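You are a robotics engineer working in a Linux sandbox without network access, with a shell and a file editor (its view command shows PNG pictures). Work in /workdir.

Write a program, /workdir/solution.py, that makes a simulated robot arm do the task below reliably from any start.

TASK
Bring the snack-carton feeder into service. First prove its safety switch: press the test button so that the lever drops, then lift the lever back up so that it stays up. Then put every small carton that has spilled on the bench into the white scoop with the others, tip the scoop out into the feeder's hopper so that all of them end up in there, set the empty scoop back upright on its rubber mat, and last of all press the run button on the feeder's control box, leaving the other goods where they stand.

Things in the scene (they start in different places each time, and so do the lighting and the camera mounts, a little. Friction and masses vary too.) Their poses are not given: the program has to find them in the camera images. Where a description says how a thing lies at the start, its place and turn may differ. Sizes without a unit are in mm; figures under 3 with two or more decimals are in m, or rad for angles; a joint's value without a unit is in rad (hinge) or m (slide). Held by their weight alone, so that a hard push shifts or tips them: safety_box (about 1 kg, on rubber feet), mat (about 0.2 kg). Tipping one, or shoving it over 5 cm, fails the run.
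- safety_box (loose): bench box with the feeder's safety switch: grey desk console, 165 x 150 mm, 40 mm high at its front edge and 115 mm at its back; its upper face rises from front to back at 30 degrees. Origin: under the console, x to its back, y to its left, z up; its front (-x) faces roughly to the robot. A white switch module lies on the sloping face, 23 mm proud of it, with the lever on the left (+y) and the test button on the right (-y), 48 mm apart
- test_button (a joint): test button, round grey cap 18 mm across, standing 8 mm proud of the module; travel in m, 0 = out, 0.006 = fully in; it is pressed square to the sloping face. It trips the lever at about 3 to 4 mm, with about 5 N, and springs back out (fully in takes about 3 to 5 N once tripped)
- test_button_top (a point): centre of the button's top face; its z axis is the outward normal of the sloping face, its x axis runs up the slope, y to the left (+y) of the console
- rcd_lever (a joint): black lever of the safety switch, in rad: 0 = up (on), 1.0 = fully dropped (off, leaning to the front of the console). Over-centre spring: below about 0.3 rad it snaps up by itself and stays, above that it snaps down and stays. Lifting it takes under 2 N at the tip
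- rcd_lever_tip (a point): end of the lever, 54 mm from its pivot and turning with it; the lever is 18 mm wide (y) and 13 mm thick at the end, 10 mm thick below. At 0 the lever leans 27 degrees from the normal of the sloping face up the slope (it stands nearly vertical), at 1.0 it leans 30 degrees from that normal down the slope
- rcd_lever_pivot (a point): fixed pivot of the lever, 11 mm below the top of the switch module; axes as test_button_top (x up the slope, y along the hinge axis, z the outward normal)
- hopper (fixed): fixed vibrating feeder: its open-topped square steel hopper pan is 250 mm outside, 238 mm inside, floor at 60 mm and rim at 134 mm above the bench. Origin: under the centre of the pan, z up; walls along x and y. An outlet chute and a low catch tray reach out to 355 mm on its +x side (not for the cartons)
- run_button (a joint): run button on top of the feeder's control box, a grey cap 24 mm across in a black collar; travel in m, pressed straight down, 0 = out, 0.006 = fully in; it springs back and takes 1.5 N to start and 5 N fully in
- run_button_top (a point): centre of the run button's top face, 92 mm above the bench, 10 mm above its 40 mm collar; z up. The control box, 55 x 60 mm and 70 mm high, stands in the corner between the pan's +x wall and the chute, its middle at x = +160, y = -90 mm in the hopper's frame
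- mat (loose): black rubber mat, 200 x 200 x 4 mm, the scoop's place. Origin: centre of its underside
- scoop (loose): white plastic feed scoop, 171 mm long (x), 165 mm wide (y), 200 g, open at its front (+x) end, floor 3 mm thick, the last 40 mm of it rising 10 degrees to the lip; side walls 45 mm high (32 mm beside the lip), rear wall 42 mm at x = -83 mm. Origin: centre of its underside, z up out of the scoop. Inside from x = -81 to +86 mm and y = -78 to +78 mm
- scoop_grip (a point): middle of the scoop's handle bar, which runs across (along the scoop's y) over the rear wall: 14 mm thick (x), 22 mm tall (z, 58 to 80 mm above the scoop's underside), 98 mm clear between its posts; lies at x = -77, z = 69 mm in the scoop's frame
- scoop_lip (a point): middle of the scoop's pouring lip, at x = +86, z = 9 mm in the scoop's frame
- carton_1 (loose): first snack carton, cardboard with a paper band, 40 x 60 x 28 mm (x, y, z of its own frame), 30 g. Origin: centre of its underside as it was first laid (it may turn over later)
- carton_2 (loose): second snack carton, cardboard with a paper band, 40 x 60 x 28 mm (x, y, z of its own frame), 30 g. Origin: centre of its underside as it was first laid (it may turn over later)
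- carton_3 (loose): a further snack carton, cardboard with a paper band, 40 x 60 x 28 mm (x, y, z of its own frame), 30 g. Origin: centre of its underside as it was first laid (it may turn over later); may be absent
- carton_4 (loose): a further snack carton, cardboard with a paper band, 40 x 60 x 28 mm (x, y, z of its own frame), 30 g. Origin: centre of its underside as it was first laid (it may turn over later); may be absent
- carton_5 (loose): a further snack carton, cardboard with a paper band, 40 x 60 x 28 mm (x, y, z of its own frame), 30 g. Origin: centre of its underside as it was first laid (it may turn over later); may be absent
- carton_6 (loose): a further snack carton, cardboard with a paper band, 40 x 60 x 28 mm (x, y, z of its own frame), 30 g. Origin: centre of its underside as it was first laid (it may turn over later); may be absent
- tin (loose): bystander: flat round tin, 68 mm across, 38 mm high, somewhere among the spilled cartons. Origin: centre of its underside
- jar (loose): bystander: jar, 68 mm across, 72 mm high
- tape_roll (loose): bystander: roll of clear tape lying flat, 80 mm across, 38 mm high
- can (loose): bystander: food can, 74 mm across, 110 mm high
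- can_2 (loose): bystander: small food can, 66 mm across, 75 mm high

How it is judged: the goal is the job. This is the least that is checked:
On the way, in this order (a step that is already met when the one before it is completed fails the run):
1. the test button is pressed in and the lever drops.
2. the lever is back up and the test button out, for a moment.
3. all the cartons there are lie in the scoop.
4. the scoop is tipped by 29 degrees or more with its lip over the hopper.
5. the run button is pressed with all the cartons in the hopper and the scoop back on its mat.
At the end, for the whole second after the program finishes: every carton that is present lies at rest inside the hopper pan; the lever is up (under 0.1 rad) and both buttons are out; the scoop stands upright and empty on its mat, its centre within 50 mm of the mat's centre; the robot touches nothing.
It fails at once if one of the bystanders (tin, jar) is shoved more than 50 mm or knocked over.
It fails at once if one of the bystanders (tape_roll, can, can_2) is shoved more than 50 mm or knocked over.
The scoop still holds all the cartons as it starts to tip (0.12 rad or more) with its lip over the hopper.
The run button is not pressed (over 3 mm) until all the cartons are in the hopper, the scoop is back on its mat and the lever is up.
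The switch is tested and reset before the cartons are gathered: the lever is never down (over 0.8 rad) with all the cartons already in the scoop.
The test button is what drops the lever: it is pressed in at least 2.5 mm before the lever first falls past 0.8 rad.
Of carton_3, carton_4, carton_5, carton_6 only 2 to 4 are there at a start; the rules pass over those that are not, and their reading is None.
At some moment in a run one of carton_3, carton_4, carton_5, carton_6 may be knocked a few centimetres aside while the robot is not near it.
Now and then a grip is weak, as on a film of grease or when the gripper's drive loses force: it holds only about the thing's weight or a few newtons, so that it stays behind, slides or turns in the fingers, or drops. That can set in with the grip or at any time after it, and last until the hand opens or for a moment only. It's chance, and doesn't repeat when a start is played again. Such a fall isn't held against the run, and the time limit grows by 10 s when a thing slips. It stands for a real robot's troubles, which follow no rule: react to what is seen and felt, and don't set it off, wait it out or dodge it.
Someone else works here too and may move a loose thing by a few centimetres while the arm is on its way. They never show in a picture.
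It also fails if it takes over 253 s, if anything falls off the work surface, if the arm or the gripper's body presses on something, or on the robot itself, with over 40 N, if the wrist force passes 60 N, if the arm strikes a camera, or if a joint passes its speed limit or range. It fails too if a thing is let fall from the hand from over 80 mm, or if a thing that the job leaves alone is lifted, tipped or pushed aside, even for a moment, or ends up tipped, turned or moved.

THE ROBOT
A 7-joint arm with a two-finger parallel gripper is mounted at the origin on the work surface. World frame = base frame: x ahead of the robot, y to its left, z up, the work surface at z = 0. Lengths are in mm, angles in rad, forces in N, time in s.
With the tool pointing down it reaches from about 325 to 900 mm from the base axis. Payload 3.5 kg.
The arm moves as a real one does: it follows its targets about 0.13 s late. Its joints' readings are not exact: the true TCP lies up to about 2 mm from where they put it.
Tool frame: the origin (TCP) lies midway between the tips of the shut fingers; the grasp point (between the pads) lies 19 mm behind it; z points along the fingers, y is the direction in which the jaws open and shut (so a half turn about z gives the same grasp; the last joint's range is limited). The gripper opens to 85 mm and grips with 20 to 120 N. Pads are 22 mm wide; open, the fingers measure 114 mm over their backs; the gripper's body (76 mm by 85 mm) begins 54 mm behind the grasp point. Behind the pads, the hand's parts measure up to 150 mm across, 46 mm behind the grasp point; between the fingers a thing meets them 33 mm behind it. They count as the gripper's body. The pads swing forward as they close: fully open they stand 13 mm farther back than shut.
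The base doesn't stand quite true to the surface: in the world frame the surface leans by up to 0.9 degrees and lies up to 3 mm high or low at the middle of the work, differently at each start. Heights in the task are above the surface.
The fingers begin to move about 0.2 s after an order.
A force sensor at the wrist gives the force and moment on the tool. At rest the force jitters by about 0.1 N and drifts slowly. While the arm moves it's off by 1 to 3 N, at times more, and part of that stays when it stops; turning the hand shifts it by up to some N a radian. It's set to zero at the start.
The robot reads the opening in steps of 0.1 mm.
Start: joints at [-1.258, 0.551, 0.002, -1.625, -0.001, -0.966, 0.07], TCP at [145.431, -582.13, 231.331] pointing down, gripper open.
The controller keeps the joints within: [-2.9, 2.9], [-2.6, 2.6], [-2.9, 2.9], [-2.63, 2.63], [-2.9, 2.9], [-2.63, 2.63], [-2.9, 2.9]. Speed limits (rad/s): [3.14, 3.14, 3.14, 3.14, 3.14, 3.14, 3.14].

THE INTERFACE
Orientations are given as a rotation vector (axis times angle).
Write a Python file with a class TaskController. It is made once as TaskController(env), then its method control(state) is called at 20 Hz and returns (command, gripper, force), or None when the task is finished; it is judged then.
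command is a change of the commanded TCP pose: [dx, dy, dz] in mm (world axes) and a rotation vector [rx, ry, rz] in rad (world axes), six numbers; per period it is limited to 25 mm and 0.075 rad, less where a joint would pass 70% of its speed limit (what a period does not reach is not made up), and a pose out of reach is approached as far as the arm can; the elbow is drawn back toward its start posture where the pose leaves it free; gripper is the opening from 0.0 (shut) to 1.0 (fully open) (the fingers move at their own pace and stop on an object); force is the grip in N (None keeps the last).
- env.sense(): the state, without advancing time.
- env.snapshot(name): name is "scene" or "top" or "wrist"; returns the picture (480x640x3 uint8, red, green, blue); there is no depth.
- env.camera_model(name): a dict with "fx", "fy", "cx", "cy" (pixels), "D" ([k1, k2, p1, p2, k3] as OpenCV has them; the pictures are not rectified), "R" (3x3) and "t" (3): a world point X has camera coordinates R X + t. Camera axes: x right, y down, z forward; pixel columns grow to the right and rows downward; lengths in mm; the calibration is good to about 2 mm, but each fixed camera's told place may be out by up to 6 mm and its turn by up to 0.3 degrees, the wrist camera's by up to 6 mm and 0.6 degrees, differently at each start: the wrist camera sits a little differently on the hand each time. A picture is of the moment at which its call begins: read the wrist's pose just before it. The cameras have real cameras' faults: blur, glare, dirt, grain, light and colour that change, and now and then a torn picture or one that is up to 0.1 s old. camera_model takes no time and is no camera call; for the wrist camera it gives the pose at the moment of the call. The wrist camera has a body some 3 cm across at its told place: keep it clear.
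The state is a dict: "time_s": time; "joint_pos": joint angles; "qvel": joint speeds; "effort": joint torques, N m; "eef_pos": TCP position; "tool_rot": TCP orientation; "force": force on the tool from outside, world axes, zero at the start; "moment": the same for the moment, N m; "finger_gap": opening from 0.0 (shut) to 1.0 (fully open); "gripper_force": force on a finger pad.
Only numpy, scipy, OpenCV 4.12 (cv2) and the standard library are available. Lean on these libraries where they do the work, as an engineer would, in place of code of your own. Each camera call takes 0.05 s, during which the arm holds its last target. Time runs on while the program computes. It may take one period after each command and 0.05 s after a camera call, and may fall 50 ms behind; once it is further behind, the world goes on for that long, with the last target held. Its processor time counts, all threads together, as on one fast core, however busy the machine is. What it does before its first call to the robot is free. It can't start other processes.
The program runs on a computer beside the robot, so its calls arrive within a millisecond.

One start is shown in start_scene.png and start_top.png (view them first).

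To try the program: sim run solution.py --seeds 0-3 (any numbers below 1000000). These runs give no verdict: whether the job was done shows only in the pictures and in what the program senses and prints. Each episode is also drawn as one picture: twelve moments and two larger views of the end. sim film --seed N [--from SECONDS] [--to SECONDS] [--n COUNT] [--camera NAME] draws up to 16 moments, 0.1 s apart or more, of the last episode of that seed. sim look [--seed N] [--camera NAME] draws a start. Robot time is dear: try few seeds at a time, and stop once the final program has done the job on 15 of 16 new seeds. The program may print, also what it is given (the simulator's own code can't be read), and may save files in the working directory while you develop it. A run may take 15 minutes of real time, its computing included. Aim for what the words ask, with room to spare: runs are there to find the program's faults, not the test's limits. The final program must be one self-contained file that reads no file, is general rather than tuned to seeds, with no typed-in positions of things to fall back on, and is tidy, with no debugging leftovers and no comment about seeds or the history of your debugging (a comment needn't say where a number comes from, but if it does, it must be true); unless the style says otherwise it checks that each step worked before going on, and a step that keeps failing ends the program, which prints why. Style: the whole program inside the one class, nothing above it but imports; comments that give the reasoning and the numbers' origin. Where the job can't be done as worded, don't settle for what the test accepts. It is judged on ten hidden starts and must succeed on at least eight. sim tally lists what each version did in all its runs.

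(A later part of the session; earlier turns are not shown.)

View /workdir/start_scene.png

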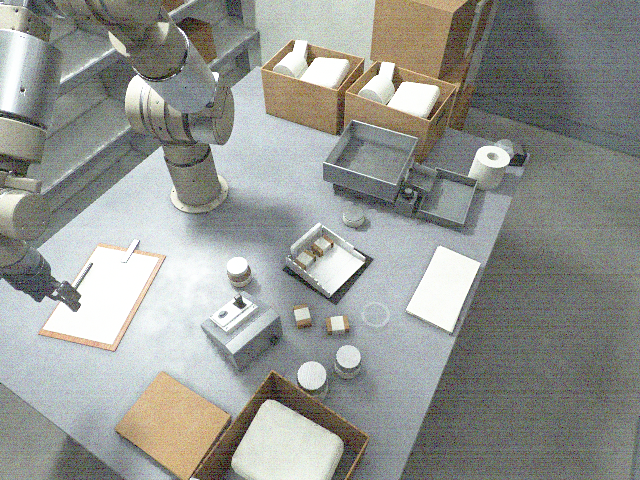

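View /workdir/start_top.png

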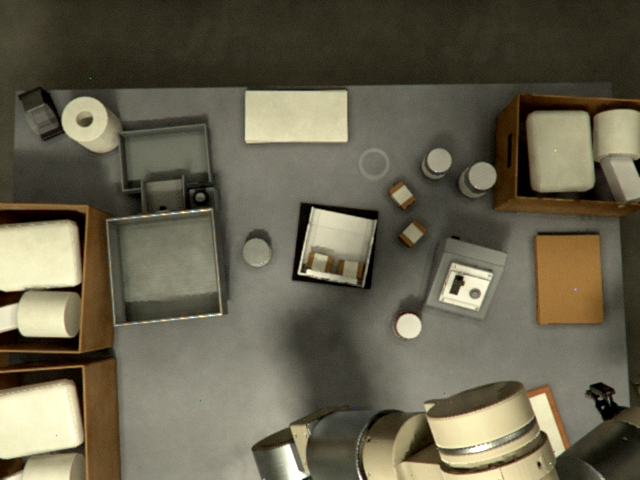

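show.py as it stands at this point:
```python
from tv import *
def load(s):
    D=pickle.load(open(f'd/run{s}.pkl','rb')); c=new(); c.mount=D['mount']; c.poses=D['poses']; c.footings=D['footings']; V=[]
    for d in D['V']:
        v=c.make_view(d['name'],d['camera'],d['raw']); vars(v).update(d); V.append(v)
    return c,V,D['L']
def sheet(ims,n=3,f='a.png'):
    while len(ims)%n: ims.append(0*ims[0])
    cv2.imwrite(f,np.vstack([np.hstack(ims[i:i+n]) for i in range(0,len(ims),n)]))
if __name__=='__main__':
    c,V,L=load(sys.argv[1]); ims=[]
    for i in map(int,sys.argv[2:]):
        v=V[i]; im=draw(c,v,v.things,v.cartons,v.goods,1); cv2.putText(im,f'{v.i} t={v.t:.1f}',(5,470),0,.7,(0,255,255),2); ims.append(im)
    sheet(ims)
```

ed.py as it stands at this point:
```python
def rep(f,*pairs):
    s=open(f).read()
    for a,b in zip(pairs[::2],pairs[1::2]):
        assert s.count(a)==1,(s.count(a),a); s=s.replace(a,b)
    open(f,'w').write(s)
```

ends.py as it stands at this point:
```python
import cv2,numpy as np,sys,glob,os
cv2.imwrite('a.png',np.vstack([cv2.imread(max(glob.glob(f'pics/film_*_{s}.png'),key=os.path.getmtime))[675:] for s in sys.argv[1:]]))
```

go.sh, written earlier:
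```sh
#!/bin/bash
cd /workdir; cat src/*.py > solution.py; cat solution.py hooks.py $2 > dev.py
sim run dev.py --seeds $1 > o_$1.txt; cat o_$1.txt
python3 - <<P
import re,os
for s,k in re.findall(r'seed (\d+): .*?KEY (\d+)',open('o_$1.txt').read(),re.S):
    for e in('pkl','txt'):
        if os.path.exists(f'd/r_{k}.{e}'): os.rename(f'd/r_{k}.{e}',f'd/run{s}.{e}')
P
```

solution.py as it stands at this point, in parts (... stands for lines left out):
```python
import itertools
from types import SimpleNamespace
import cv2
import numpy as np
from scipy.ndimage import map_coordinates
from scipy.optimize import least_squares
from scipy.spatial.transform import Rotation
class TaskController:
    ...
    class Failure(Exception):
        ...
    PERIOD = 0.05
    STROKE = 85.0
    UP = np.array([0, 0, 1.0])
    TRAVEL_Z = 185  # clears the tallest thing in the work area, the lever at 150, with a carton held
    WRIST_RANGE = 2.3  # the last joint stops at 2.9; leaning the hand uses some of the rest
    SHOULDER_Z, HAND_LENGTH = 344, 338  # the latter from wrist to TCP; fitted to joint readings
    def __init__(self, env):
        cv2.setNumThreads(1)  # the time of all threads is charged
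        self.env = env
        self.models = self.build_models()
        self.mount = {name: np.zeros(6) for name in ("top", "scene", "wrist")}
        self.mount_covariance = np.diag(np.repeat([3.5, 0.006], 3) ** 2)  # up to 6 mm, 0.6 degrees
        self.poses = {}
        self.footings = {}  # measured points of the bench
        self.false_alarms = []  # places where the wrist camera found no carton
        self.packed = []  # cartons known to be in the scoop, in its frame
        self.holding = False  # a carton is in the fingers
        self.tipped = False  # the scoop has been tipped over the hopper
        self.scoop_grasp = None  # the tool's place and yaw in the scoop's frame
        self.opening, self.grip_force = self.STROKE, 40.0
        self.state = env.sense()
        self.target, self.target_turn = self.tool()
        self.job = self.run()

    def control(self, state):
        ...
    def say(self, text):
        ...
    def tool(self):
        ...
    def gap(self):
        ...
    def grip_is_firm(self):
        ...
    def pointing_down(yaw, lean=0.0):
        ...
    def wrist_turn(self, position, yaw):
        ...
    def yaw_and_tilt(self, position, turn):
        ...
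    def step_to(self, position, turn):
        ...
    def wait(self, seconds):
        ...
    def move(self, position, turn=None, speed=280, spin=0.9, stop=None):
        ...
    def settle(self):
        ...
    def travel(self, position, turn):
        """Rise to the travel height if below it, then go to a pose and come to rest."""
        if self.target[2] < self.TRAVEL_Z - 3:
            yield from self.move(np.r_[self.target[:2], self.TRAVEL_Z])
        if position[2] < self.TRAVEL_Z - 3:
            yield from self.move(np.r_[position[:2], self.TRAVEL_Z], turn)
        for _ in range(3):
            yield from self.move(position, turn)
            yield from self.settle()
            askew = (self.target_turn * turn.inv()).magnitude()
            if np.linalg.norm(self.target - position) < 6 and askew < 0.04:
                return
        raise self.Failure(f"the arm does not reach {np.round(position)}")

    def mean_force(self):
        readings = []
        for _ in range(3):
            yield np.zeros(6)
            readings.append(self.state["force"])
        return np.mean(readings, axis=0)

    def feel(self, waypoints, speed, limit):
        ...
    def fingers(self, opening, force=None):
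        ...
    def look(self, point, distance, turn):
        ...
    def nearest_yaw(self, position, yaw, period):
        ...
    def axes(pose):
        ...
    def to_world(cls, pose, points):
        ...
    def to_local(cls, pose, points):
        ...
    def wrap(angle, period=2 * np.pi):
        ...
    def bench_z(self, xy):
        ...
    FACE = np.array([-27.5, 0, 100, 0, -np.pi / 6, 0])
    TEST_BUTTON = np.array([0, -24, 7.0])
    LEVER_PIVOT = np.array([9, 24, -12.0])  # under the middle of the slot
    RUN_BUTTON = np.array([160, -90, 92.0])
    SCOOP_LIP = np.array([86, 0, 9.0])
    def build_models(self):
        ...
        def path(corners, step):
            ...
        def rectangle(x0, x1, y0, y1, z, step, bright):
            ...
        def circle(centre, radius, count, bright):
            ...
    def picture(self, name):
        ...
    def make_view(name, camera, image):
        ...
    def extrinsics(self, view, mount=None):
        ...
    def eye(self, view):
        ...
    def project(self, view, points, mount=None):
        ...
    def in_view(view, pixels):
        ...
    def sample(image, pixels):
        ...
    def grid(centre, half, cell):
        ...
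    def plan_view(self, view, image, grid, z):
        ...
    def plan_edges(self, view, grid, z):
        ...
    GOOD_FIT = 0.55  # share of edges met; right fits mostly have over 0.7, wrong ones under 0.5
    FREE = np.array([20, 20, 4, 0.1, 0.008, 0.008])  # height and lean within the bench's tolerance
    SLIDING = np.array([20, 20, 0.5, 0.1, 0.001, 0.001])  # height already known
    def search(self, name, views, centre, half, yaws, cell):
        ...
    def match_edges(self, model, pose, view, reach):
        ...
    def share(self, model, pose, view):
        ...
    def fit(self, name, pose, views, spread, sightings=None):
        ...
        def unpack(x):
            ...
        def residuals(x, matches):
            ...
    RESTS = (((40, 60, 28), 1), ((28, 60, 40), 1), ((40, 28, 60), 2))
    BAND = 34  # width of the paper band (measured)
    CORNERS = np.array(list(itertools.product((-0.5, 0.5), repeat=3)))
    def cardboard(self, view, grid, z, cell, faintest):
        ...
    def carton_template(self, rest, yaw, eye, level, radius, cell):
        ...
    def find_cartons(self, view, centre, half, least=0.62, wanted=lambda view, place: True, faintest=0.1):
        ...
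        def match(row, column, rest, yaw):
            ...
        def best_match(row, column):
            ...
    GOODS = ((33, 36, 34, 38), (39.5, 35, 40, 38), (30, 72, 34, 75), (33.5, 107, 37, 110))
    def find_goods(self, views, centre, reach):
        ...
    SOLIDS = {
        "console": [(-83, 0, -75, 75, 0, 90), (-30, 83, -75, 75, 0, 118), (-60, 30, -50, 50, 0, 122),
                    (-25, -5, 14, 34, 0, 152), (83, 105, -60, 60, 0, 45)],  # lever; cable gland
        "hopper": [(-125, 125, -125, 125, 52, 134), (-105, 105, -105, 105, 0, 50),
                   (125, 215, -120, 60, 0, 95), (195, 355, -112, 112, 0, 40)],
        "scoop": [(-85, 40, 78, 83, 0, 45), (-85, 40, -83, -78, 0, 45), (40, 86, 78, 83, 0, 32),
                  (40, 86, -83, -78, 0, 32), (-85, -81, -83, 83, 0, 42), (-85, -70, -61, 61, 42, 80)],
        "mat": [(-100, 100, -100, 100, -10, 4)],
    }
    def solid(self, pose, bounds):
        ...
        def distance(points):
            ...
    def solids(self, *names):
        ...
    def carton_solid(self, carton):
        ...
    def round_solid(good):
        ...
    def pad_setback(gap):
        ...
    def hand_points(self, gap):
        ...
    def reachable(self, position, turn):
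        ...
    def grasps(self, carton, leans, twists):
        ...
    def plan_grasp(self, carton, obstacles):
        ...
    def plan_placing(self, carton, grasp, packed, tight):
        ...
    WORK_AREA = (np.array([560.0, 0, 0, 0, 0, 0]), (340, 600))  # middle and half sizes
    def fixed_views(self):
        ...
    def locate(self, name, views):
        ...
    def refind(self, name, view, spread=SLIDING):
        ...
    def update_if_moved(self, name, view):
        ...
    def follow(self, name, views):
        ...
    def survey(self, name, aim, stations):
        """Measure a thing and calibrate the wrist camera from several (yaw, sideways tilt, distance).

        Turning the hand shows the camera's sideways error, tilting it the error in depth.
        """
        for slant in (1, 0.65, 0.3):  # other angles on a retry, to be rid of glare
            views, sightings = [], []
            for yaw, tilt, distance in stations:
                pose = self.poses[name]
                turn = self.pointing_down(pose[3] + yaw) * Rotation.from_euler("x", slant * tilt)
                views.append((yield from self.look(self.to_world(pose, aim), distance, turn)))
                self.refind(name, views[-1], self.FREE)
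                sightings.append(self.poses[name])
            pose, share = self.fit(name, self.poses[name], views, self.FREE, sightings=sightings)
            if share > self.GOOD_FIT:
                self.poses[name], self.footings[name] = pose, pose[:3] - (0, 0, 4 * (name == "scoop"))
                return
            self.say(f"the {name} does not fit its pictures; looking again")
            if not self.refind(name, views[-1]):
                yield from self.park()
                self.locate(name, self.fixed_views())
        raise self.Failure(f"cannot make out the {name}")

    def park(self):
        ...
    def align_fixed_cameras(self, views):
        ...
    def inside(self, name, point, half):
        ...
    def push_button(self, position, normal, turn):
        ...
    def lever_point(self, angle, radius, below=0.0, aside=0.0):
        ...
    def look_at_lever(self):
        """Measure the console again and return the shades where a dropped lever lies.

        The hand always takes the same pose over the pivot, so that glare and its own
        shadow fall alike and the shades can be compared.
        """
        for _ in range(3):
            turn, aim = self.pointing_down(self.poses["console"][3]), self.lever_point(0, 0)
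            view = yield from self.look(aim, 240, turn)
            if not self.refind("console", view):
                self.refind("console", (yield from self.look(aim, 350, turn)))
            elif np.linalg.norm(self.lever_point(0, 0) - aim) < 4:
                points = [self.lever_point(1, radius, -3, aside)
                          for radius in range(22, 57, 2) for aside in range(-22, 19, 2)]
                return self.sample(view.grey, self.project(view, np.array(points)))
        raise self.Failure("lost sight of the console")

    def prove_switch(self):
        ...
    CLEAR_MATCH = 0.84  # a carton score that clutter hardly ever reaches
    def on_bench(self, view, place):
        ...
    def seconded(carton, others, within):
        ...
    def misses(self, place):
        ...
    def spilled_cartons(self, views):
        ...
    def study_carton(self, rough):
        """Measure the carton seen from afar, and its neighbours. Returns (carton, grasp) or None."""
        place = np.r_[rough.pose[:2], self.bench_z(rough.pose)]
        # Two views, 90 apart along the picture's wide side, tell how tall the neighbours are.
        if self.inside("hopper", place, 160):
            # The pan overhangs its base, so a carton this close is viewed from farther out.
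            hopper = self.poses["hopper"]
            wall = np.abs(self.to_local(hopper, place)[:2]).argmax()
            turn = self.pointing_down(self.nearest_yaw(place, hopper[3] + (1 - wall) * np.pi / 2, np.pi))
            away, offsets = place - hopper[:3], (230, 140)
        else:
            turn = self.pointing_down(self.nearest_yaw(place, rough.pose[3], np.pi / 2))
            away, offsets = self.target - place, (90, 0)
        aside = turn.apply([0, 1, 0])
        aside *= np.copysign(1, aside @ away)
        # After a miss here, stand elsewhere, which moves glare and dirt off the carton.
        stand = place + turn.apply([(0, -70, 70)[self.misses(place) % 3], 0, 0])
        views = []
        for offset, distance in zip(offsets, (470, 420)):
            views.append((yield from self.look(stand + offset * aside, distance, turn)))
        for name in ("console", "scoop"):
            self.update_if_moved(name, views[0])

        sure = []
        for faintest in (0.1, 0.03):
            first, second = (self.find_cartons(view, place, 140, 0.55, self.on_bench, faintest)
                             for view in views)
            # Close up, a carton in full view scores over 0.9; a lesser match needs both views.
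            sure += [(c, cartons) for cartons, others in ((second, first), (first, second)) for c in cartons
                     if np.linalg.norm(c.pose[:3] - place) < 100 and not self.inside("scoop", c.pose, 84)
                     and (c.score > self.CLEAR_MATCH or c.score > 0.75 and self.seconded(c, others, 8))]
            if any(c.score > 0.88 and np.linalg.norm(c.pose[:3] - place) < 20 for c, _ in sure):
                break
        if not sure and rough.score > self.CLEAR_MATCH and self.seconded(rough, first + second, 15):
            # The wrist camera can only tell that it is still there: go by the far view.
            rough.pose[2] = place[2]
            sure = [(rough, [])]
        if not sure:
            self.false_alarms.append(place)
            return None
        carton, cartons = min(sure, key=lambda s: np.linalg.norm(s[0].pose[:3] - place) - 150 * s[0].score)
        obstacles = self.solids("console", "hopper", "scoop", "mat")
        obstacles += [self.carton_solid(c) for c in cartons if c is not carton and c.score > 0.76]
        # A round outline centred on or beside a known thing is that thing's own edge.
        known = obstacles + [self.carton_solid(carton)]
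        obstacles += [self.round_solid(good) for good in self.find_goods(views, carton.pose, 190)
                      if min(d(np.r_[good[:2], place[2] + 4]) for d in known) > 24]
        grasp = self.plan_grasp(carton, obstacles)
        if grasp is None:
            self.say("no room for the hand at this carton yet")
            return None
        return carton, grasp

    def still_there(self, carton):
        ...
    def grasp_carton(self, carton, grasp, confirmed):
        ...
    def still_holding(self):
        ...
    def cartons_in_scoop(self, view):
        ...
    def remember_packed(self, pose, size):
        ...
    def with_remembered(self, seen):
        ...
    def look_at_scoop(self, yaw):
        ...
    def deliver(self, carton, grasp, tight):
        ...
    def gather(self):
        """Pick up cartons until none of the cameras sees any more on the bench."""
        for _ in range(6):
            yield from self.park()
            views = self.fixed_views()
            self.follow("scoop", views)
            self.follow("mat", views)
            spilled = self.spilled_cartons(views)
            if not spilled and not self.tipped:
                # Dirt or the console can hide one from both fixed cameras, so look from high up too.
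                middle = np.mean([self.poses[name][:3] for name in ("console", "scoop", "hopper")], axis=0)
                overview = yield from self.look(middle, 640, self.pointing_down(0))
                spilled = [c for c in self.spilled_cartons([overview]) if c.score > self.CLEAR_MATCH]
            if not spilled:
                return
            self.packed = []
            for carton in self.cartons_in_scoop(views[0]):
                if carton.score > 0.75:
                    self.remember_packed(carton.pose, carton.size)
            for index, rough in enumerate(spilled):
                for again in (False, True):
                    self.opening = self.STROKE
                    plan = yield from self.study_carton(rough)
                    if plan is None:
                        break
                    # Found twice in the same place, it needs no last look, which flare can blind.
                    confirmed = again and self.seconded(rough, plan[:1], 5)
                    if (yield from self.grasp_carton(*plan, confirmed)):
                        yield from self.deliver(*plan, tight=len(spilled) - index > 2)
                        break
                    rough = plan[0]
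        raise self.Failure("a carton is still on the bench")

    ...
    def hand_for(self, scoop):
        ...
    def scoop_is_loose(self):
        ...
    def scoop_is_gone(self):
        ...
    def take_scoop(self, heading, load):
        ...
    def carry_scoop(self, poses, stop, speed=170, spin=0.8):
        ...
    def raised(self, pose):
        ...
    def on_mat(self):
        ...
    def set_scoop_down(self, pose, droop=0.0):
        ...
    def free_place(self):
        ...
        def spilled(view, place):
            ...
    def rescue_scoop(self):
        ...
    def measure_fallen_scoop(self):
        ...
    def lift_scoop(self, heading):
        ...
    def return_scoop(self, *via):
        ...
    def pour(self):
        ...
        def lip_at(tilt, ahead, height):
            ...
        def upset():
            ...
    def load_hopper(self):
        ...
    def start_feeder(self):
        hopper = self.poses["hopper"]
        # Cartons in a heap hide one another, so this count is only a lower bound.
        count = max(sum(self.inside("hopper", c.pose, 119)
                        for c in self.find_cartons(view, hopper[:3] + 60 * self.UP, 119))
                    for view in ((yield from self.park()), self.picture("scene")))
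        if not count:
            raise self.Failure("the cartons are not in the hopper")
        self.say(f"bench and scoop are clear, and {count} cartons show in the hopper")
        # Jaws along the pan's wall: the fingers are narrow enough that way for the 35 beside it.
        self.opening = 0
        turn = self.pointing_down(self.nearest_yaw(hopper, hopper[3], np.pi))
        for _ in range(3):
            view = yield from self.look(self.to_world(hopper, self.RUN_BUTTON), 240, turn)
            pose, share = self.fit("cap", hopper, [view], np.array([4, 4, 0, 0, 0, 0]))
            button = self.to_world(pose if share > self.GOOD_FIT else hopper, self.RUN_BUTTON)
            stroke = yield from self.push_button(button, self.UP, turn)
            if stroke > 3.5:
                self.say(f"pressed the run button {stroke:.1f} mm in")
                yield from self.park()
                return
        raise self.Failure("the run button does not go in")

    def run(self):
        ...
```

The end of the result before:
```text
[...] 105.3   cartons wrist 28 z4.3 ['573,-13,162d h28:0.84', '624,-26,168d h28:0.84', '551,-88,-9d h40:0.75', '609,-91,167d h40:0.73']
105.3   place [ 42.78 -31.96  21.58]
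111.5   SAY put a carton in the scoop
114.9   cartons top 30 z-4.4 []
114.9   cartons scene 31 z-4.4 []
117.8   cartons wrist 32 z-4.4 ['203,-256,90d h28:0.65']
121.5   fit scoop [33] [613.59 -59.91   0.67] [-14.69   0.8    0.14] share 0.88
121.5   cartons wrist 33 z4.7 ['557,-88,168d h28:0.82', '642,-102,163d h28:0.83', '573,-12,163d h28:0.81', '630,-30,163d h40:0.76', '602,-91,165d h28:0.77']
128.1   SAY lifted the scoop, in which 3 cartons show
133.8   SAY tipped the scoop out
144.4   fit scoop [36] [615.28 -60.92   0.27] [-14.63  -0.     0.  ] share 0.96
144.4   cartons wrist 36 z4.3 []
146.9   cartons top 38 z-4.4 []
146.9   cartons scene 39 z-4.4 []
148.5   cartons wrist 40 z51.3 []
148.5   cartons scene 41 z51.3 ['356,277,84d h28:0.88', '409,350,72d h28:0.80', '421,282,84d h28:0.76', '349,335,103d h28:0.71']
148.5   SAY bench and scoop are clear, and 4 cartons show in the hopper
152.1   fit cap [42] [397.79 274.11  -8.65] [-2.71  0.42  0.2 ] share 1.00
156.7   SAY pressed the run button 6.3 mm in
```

```bash
cd /workdir && grep -H "fit console" d/run{27,28,108,24,22}.txt | grep -E "share 0.[3-6]" | cut -c1-150; cat > gd.py <<'E'
from show import *
import time
from multiprocessing import Pool
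def job(s):
    c,V,L=load(s); F=[v for v in V if v.name!='wrist' and v.cartons][:2]
    if len(F)<2: return ''
    ctr=np.array([560.,-100,0]); ctr[2]=c.bench_z(ctr); t=time.process_time()
    G=c.find_goods(F,ctr,420); t=time.process_time()-t
    W=[(v.i,g) for v in V for g in v.goods]
    o=f'{s} ({t:.1f}s)'
    for g in G:
        m=[(round(np.hypot(g[0]-w[0],g[1]-w[1])),round(w[3]),round(float(w[4]),2)) for i,w in W if np.hypot(g[0]-w[0],g[1]-w[1])<25]
        o+='\n   %.0f,%.0f r%.0f z%.0f:%.2f'%g+f' {m[:3]}'
    o+='\n   wrist only: '+' '.join('%.0f,%.0f r%.0f z%.0f:%.2f;'%w for i,w in W if w[4]>.4 and all(np.hypot(g[0]-w[0],g[1]-w[1])>25 for g in G))
    return o
print('\n'.join(Pool(4).map(job,[120,108,20,21,22,23,24,25,26,27,28,12])))
E
python3 gd.py
```

```text
d/run27.txt: 20.4   fit console [6] [ 507.01 -405.56   -3.46] [-24.22  -0.34   1.48] share 0.51
d/run27.txt: 28.9   fit console [8] [ 507.27 -405.52   -3.39] [-24.04  -0.35   1.47] share 0.54
d/run27.txt: 29.8   fit console [9] [ 507.1  -405.39   -3.17] [-24.09  -0.35   1.47] share 0.67
d/run28.txt: 20.3   fit console [6] [ 347.96 -352.08   -1.18] [-16.61   0.     0.21] share 0.56
d/run28.txt: 27.3   fit console [7] [ 348.56 -351.81   -0.89] [-16.58   0.01   0.21] share 0.56
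d/run28.txt:105.3   fit console [27] [ 351.4  -346.79   -0.85] [-8.49  0.01  0.21] share 0.41
d/run108.txt: 45.2   fit console [15] [ 374.5  -379.46   -4.47] [-24.06  -0.22   1.18] share 0.54
d/run24.txt:  9.4   fit console [4] [ 334.44 -331.89   -4.2 ] [-26.    -0.17   1.02] share 0.69
d/run24.txt:  9.4   fit console [2, 3, 4] [ 337.46 -336.67   -5.69] [-25.93  -0.27   1.41] share 0.69 [-4.13 -2.72 -0.64  0.17 -0.11 -0.08]
d/run24.txt: 43.0   fit console [16] [ 340.52 -333.82   -5.75] [-26.41  -0.27   1.43] share 0.62
d/run22.txt: 86.6   fit console [26] [ 507.72 -405.89   -2.2 ] [-19.68   0.32   0.54] share 0.67
120 (0.8s)
   762,-312 r34 z71:0.82 [(1, 73, 0.68)]
   670,-360 r37 z106:0.80 [(2, 108, 0.43)]
   192,-278 r34 z71:0.74 []
   422,-122 r34 z34:0.48 [(1, 35, 0.36), (3, 35, 0.35), (5, 35, 0.34)]
   552,190 r34 z71:0.40 []
   586,278 r34 z34:0.34 []
   554,-84 r34 z34:0.32 [(8, 36, 0.3), (17, 73, 0.28)]
   590,-260 r34 z34:0.31 []
   794,-184 r40 z34:0.30 []
   350,-380 r34 z71:0.30 []
   478,-12 r40 z34:0.30 [(21, 70, 0.26), (20, 33, 0.25)]
   466,-4 r34 z34:0.30 [(21, 70, 0.26), (15, 33, 0.25)]
   556,-68 r40 z34:0.29 [(24, 36, 0.3)]
   576,-2 r40 z34:0.29 []
   576,0 r34 z34:0.28 []
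   386,-218 r34 z34:0.28 []
   406,-224 r40 z34:0.27 []
   wrist only: 
108 (0.8s)
   666,-352 r37 z110:0.85 [(2, 110, 0.75), (1, 39, 0.51)]
   738,-282 r34 z75:0.84 [(4, 75, 0.88), (5, 76, 0.87)]
   276,-210 r34 z75:0.80 [(13, 37, 0.42)]
   530,-402 r40 z38:0.49 [(0, 38, 0.55)]
   532,226 r34 z75:0.47 []
   394,94 r34 z38:0.47 [(1, 38, 0.63)]
   644,-190 r34 z38:0.40 [(11, 38, 0.41), (17, 75, 0.38), (11, 39, 0.39)]
   552,-276 r34 z38:0.38 [(0, 38, 0.41), (9, 75, 0.41), (8, 38, 0.38)]
   554,-274 r40 z38:0.37 [(2, 38, 0.41), (6, 75, 0.41), (6, 38, 0.38)]
   456,-142 r34 z38:0.34 [(21, 75, 0.44), (18, 38, 0.41), (21, 39, 0.36)]
   478,-6 r34 z38:0.33 [(14, 37, 0.34), (9, 38, 0.32), (4, 75, 0.3)]
   330,-382 r34 z75:0.30 []
   592,10 r34 z38:0.30 [(23, 75, 0.26), (19, 110, 0.25)]
   588,4 r40 z38:0.30 [(22, 110, 0.25)]
   592,-30 r40 z38:0.28 [(21, 76, 0.37), (10, 39, 0.36)]
   594,-64 r34 z38:0.28 [(13, 76, 0.37), (1, 37, 0.37), (9, 37, 0.34)]
   606,-384 r34 z38:0.25 [(9, 38, 0.3), (23, 75, 0.28)]
   wrist only: 652,-25 r34 z39:0.41; 642,-13 r34 z38:0.41;
20 (0.8s)
   358,-292 r34 z74:0.83 []
   676,-384 r37 z109:0.75 []
   734,-292 r34 z74:0.74 [(0, 75, 0.72)]
   418,-136 r34 z37:0.46 [(1, 35, 0.82), (0, 38, 0.69)]
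   616,252 r34 z74:0.45 []
   574,38 r40 z37:0.41 [(14, 35, 0.36), (21, 107, 0.43)]
   556,-172 r34 z37:0.36 [(19, 38, 0.36), (23, 75, 0.32), (17, 38, 0.31)]
   484,-340 r34 z74:0.36 []
   570,-42 r40 z37:0.35 [(20, 38, 0.46), (4, 38, 0.41), (2, 38, 0.27)]
   780,-170 r40 z37:0.35 [(2, 38, 0.32), (4, 38, 0.32), (8, 75, 0.3)]
   422,22 r34 z37:0.35 [(4, 35, 0.33), (21, 72, 0.32), (1, 35, 0.34)]
   454,122 r34 z37:0.33 [(9, 35, 0.37)]
   570,-172 r40 z37:0.32 [(10, 38, 0.36), (14, 75, 0.34), (9, 75, 0.32)]
   628,-180 r34 z37:0.31 [(17, 75, 0.28)]
   wrist only: 611,35 r34 z72:0.44; 408,-260 r34 z38:0.46; 426,-256 r34 z75:0.45;
21 (0.8s)
   588,-360 r37 z110:0.75 [(3, 112, 0.61)]
   778,-226 r34 z75:0.73 [(1, 77, 0.82)]
   514,180 r34 z75:0.47 [(5, 74, 0.47)]
   444,-120 r34 z38:0.42 [(11, 37, 0.49), (13, 77, 0.42)]
   498,48 r34 z38:0.37 [(1, 37, 0.31), (9, 37, 0.28)]
   332,-406 r34 z75:0.36 []
   596,-242 r34 z38:0.35 [(18, 40, 0.37), (19, 77, 0.33)]
   680,-304 r40 z38:0.31 [(7, 40, 0.34), (3, 40, 0.33), (15, 77, 0.31)]
   580,-10 r34 z38:0.29 []
   576,-112 r34 z38:0.25 [(12, 112, 0.3)]
   wrist only: 
22 (0.8s)
   688,-384 r37 z107:0.83 [(4, 36, 0.53)]
   348,-290 r34 z72:0.80 []
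   770,-314 r34 z72:0.78 []
   314,74 r34 z35:0.48 [(4, 34, 0.64)]
   638,294 r34 z72:0.47 []
   644,-264 r40 z35:0.42 [(3, 36, 0.48)]
   556,-272 r34 z35:0.37 [(2, 36, 0.35)]
   466,-418 r34 z72:0.31 [(7, 73, 0.3)]
   526,-30 r40 z35:0.31 [(24, 71, 0.26)]
   532,6 r34 z35:0.29 [(24, 71, 0.3)]
   532,-36 r34 z35:0.29 [(21, 71, 0.26)]
   528,0 r40 z35:0.28 []
   526,38 r34 z35:0.27 [(13, 71, 0.3)]
   536,44 r40 z35:0.26 [(24, 71, 0.3)]
   442,62 r40 z35:0.26 [(20, 34, 0.42)]
   wrist only: 
23 (0.8s)
   332,-284 r34 z77:0.82 [(2, 77, 0.74), (4, 79, 0.77)]
   684,-340 r37 z112:0.81 [(2, 114, 0.51)]
   780,-298 r34 z77:0.78 [(23, 114, 0.26)]
   352,-60 r34 z40:0.51 [(2, 40, 0.43)]
   554,230 r34 z77:0.46 [(18, 73, 0.4)]
   596,-226 r34 z40:0.37 [(7, 42, 0.37), (7, 79, 0.35)]
   402,-122 r37 z112:0.37 [(9, 40, 0.34), (9, 77, 0.33)]
   416,-146 r34 z40:0.34 [(20, 40, 0.34), (23, 77, 0.33)]
   500,-274 r34 z40:0.34 [(22, 40, 0.42), (1, 42, 0.34), (7, 79, 0.31)]
   422,-374 r34 z77:0.33 [(4, 79, 0.31), (18, 42, 0.3), (23, 42, 0.28)]
   738,-194 r40 z40:0.30 []
   520,50 r34 z40:0.29 [(5, 36, 0.27)]
   446,182 r34 z40:0.29 [(4, 36, 0.43)]
   734,-200 r34 z40:0.28 []
   524,54 r40 z40:0.27 [(3, 36, 0.27)]
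   530,18 r34 z40:0.26 []
   wrist only: 
24 (0.8s)
   776,-322 r34 z74:0.84 [(2, 72, 0.57)]
   318,-160 r34 z74:0.83 []
   680,-378 r37 z109:0.81 [(2, 107, 0.67)]
   406,-60 r34 z37:0.80 [(1, 36, 0.43)]
   514,-274 r40 z37:0.48 [(1, 36, 0.4), (7, 36, 0.38), (2, 35, 0.32)]
   648,288 r34 z74:0.40 []
   560,60 r34 z37:0.37 []
   292,-338 r34 z74:0.34 []
   522,-152 r34 z37:0.33 [(11, 36, 0.28), (5, 73, 0.26)]
   552,-4 r34 z37:0.27 []
   548,-26 r40 z37:0.26 []
   620,-326 r37 z109:0.25 [(19, 35, 0.32), (16, 72, 0.32)]
   wrist only: 
25 (0.8s)
   298,-236 r34 z74:0.78 [(3, 75, 0.83), (16, 38, 0.76)]
   746,-294 r34 z74:0.75 []
   674,-378 r37 z109:0.75 []
   800,-168 r34 z37:0.62 []
   644,258 r34 z74:0.45 []
   432,-36 r34 z37:0.36 [(15, 38, 0.41), (12, 75, 0.4), (14, 37, 0.45)]
   566,-36 r34 z37:0.34 [(6, 74, 0.32), (5, 37, 0.29), (13, 37, 0.3)]
   420,-186 r34 z37:0.34 [(11, 38, 0.38), (18, 38, 0.37), (14, 75, 0.35)]
   424,-34 r40 z37:0.33 [(7, 38, 0.41), (15, 75, 0.4), (6, 37, 0.45)]
   410,-178 r40 z37:0.30 [(6, 38, 0.38), (9, 38, 0.37), (6, 75, 0.35)]
   582,-306 r34 z37:0.30 []
   560,-110 r34 z37:0.28 [(13, 109, 0.29), (24, 74, 0.28)]
   560,-104 r40 z37:0.28 [(17, 109, 0.29)]
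   330,-398 r34 z74:0.25 []
   wrist only: 
26 (0.8s)
   704,-384 r37 z107:0.85 []
   792,-326 r34 z72:0.81 []
   290,-260 r34 z72:0.79 [(19, 35, 0.25)]
   416,62 r34 z35:0.55 [(23, 72, 0.43)]
   632,278 r34 z72:0.44 []
   536,98 r40 z35:0.39 []
   686,-272 r40 z35:0.39 [(7, 36, 0.34), (2, 36, 0.33), (8, 73, 0.32)]
   692,-268 r34 z35:0.36 [(5, 36, 0.34), (9, 36, 0.33), (8, 73, 0.32)]
   628,-198 r34 z35:0.35 [(3, 73, 0.39)]
   556,-242 r34 z35:0.35 [(11, 36, 0.39), (14, 73, 0.37), (13, 36, 0.31)]
   596,-110 r34 z35:0.34 [(3, 36, 0.38), (8, 73, 0.35), (9, 36, 0.39)]
   418,-382 r37 z107:0.33 []
   448,-98 r34 z35:0.33 [(23, 36, 0.29)]
   534,34 r40 z35:0.33 []
   534,28 r34 z35:0.32 []
   642,30 r34 z35:0.26 [(4, 35, 0.31), (14, 72, 0.3), (14, 35, 0.3)]
   wrist only: 
27 (0.7s)
   330,-322 r34 z75:0.76 []
   698,-384 r37 z110:0.74 []
   774,-266 r34 z75:0.72 [(23, 110, 0.33)]
   424,108 r34 z38:0.58 [(15, 74, 0.52)]
   640,258 r34 z75:0.45 []
   686,-144 r34 z38:0.35 []
   656,-264 r40 z38:0.34 [(1, 38, 0.48)]
   520,-94 r34 z38:0.34 [(11, 37, 0.41), (18, 38, 0.33), (11, 38, 0.41)]
   464,-414 r34 z75:0.33 []
   428,-90 r34 z38:0.33 [(16, 37, 0.39), (15, 37, 0.37), (19, 74, 0.36)]
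   412,-90 r40 z38:0.30 [(7, 37, 0.39), (10, 37, 0.37), (9, 74, 0.36)]
   826,-60 r34 z38:0.25 []
   wrist only: 
28 (0.8s)
   260,-172 r34 z75:0.79 []
   770,-258 r34 z75:0.78 []
   672,-344 r37 z110:0.76 [(19, 39, 0.3), (24, 39, 0.29)]
   376,22 r34 z38:0.54 [(8, 37, 0.5)]
   496,-168 r34 z38:0.42 [(13, 38, 0.36), (12, 75, 0.36), (20, 39, 0.35)]
   598,288 r34 z75:0.42 []
   426,162 r34 z38:0.41 [(21, 37, 0.27), (15, 74, 0.25)]
   600,-174 r34 z38:0.38 [(15, 38, 0.36), (15, 38, 0.33), (14, 39, 0.3)]
   482,-292 r34 z38:0.35 [(2, 38, 0.27)]
   748,-126 r34 z38:0.33 [(2, 39, 0.26)]
   754,-126 r40 z38:0.33 [(6, 39, 0.26)]
   514,96 r34 z38:0.33 [(22, 74, 0.33), (4, 37, 0.31)]
   510,26 r40 z38:0.28 [(23, 74, 0.3), (14, 38, 0.35), (10, 38, 0.32)]
   508,20 r34 z38:0.28 [(17, 74, 0.3), (8, 38, 0.35), (5, 38, 0.32)]
   602,-288 r34 z38:0.26 [(10, 39, 0.32), (14, 39, 0.3), (20, 76, 0.29)]
   716,-212 r37 z110:0.25 [(12, 39, 0.37)]
   wrist only: 
12 (0.8s)
   286,-190 r34 z75:0.79 [(2, 75, 0.84), (15, 38, 0.78)]
   728,-386 r37 z110:0.72 [(4, 113, 0.89)]
   768,-244 r34 z75:0.69 [(4, 78, 0.79)]
   464,-48 r34 z38:0.53 [(1, 36, 0.78), (20, 75, 0.39)]
   578,220 r34 z75:0.39 [(6, 73, 0.34), (24, 108, 0.32)]
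   568,-94 r34 z38:0.35 []
   576,-20 r34 z38:0.34 [(11, 36, 0.31), (9, 36, 0.29)]
   458,104 r34 z38:0.33 [(1, 36, 0.33)]
   706,-254 r34 z38:0.33 [(2, 41, 0.39)]
   574,-88 r40 z38:0.32 []
   304,-356 r34 z75:0.32 []
   524,-298 r34 z38:0.32 [(9, 38, 0.31), (5, 38, 0.3), (9, 41, 0.36)]
   578,-16 r40 z38:0.31 [(13, 36, 0.31), (13, 36, 0.29)]
   522,-306 r40 z38:0.31 [(2, 38, 0.31), (6, 38, 0.3), (9, 41, 0.36)]
   424,-238 r34 z38:0.29 [(2, 38, 0.27)]
   330,-348 r37 z110:0.29 []
   606,312 r40 z38:0.29 []
   614,310 r34 z38:0.26 []
   760,-180 r34 z75:0.25 []
   wrist only:
```

```bash
cd /workdir && python3 - <<'E'
from ed import rep
import glob
f=[f for f in glob.glob('src/*.py') if 'self.false_alarms = []' in open(f).read()][0]
rep(f,'''        self.packed = []  # cartons''','''        self.goods = []  # round bystanders, as the fixed cameras last saw them
        self.packed = []  # cartons''')
rep('src/5task.py',
'for slant in (1, 0.65, 0.3):  # other angles on a retry, to be rid of glare','for aside in (0, 70, -70):  # stand elsewhere on a retry, to be rid of glare',
'slant * tilt','tilt',
'''                views.append((yield from self.look(self.to_world(pose, aim), distance, turn)))
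''','''                point = self.to_world(pose, aim) + turn.apply([0, aside, 0])
                views.append((yield from self.look(point, distance, turn)))
''',
'''        for _ in range(3):
            turn, aim = self.pointing''','''        for aside in (0, 90, -90):
            turn, aim = self.pointing''',
'''            if not self.refind("console", view):
                self.refind("console", (yield from self.look(aim, 350, turn)))
            elif np.linalg.norm(self.lever_point(0, 0) - aim) < 4:
''','''            found = self.refind("console", view)
            if not found:  # moved, or hidden by glare
                farther = yield from self.look(aim + turn.apply([0, aside, 0]), 350, turn)
                found = self.refind("console", farther)
            if found and np.linalg.norm(self.lever_point(0, 0) - aim) < 4:
''',
'''        # A round outline centred on or beside a known thing is that thing's own edge.
        known = obstacles + [self.carton_solid(carton)]
        obstacles += [self.round_solid(good) for good in self.find_goods(views, carton.pose, 190)
''','''        # Glare can hide a bystander from the wrist camera; then the fixed cameras' sighting stands.
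        goods = self.find_goods(views, carton.pose, 190)
        goods += [far for far in self.goods if not any(np.allclose(far[:4], g[:4], atol=6) for g in goods)]
        # A round outline centred on or beside a known thing is that thing's own edge.
        known = obstacles + [self.carton_solid(carton)]
        obstacles += [self.round_solid(good) for good in goods
''',
'''            self.packed = []
            for carton''','''            # From afar, cans and jar score about 0.8, the tin about 0.5 and a carton's corners up to 0.42.
            places = np.array([carton.pose[:3] for carton in spilled])
            reach = np.linalg.norm(places - places.mean(axis=0), axis=1).max() + 190
            self.goods = [g for g in self.find_goods(views, places.mean(axis=0), reach) if g[4] > 0.44]
            self.packed = []
            for carton''',
'((yield from self.park()), self.picture("scene")))','((yield from self.park()), *self.fixed_views()))')
E
./go.sh 27 h_sw.py; grep -E "fit|lever" d/run27.txt; awk 'length>112' solution.py; md5sum solution.py; sim run solution.py --seeds 124-127 2>&1 | tee final/124.txt; python3 ends.py 124 125 126 127
```

View /workdir/a.png

```text
seed 27: ran (30.95 s, 2.65 s of it while the program computed)
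  peaks (forces smoothed over 0.04 s; joint_speed as a share of its limit): {'wrist_N': 12.1, 'joint_speed': 0.47}
  printed:
    KEY 05138001
     22.7 s: the test button dropped the lever
     29.4 s: the lever is back up
     29.4 s: giving up: switch only
seed 27 drawn, picture: /workdir/pics/film_72_27.png
1 run
  5.3   fit console [2] [ 501.32 -406.17   -2.61] [-23.65   0.27   0.38] share 0.82
  7.7   fit console [3] [ 503.63 -411.33   -5.9 ] [-24.09  -0.01   0.63] share 0.76
 10.4   fit console [4] [ 509.67 -408.37   -6.59] [-24.12  -0.32   1.05] share 0.71
 10.4   fit console [2, 3, 4] [ 506.52 -405.68   -4.32] [-23.91  -0.05   1.39] share 0.69 [2.11 1.27 0.92 0.19 0.47 0.1 ]
 13.2   fit console [5] [ 506.42 -406.35   -4.46] [-23.9   -0.06   1.4 ] share 0.81
 13.2   lever view 5 [1.]
 22.7   fit console [6] [ 506.29 -406.23   -4.42] [-23.67  -0.06   1.4 ] share 0.76
 22.7   lever view 6 [0.68 1.  ]
 22.7   SAY the test button dropped the lever
 29.4   fit console [7] [ 506.46 -406.38   -4.52] [-23.95  -0.07   1.41] share 0.87
 29.4   lever view 7 [1.   0.68 1.  ]
 29.4   SAY the lever is back up
9fc686fc8695c057e60fbf87fb7a3e18  solution.py
seed 124: ran (149.72 s, 11.72 s of it while the program computed)
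  peaks (forces smoothed over 0.04 s; joint_speed as a share of its limit): {'wrist_N': 11.02, 'joint_speed': 0.49}; upsets: ['carton_6 knocked at 23.1 s']
  printed:
     22.4 s: the test button dropped the lever
     29.1 s: the lever is back up
     59.1 s: put a carton in the scoop
     77.4 s: put a carton in the scoop
     99.0 s: put a carton in the scoop
    115.5 s: lifted the scoop, in which 5 cartons show
    121.5 s: tipped the scoop out
    136.6 s: bench and scoop are clear, and 5 cartons show in the hopper
    145.8 s: pressed the run button 6.3 mm in
seed 125: ran (159.72 s, 12.88 s of it while the program computed)
  peaks (forces smoothed over 0.04 s; joint_speed as a share of its limit): {'wrist_N': 12.42, 'joint_speed': 0.7}; upsets: ['carton_3 was moved 32 mm at 69.1 s']
  printed:
     22.7 s: the test button dropped the lever
     29.4 s: the lever is back up
     51.5 s: no firm grip on the carton
     72.8 s: put a carton in the scoop
     91.2 s: put a carton in the scoop
    110.2 s: put a carton in the scoop
    126.5 s: lifted the scoop, in which 5 cartons show
    132.2 s: tipped the scoop out
    146.8 s: bench and scoop are clear, and 4 cartons show in the hopper
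    155.8 s: pressed the run button 6.3 mm in
seed 126: ran (150.09 s, 11.94 s of it while the program computed)
  peaks (forces smoothed over 0.04 s; joint_speed as a share of its limit): {'wrist_N': 12.35, 'joint_speed': 0.51}; upsets: ['carton_3 knocked at 21.3 s', 'carton_3 was moved 18 mm at 48.2 s']
  printed:
     22.5 s: the test button dropped the lever
     29.4 s: the lever is back up
     60.9 s: put a carton in the scoop
     81.2 s: put a carton in the scoop
    102.2 s: put a carton in the scoop
    117.6 s: lifted the scoop, in which 5 cartons show
    122.8 s: tipped the scoop out
    136.5 s: bench and scoop are clear, and 5 cartons show in the hopper
    146.1 s: pressed the run button 6.3 mm in
seed 127: ran (178.43 s, 15.08 s of it while the program computed)
  peaks (forces smoothed over 0.04 s; joint_speed as a share of its limit): {'wrist_N': 13.06, 'joint_speed': 0.51}; upsets: ['carton_6 knocked at 26.7 s']
  printed:
     22.1 s: the test button dropped the lever
     28.9 s: the lever is back up
     60.8 s: put a carton in the scoop
     79.8 s: put a carton in the scoop
     90.6 s: no firm grip on the carton
    111.7 s: put a carton in the scoop
    128.8 s: put a carton in the scoop
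    145.1 s: lifted the scoop, in which 6 cartons show
    150.9 s: tipped the scoop out
    165.6 s: bench and scoop are clear, and 4 cartons show in the hopper
    174.5 s: pressed the run button 6.2 mm in
seed 124 drawn, picture: /workdir/pics/film_76_124.png
seed 125 drawn, picture: /workdir/pics/film_76_125.png
seed 126 drawn, picture: /workdir/pics/film_76_126.png
seed 127 drawn, picture: /workdir/pics/film_76_127.png
4 run
```

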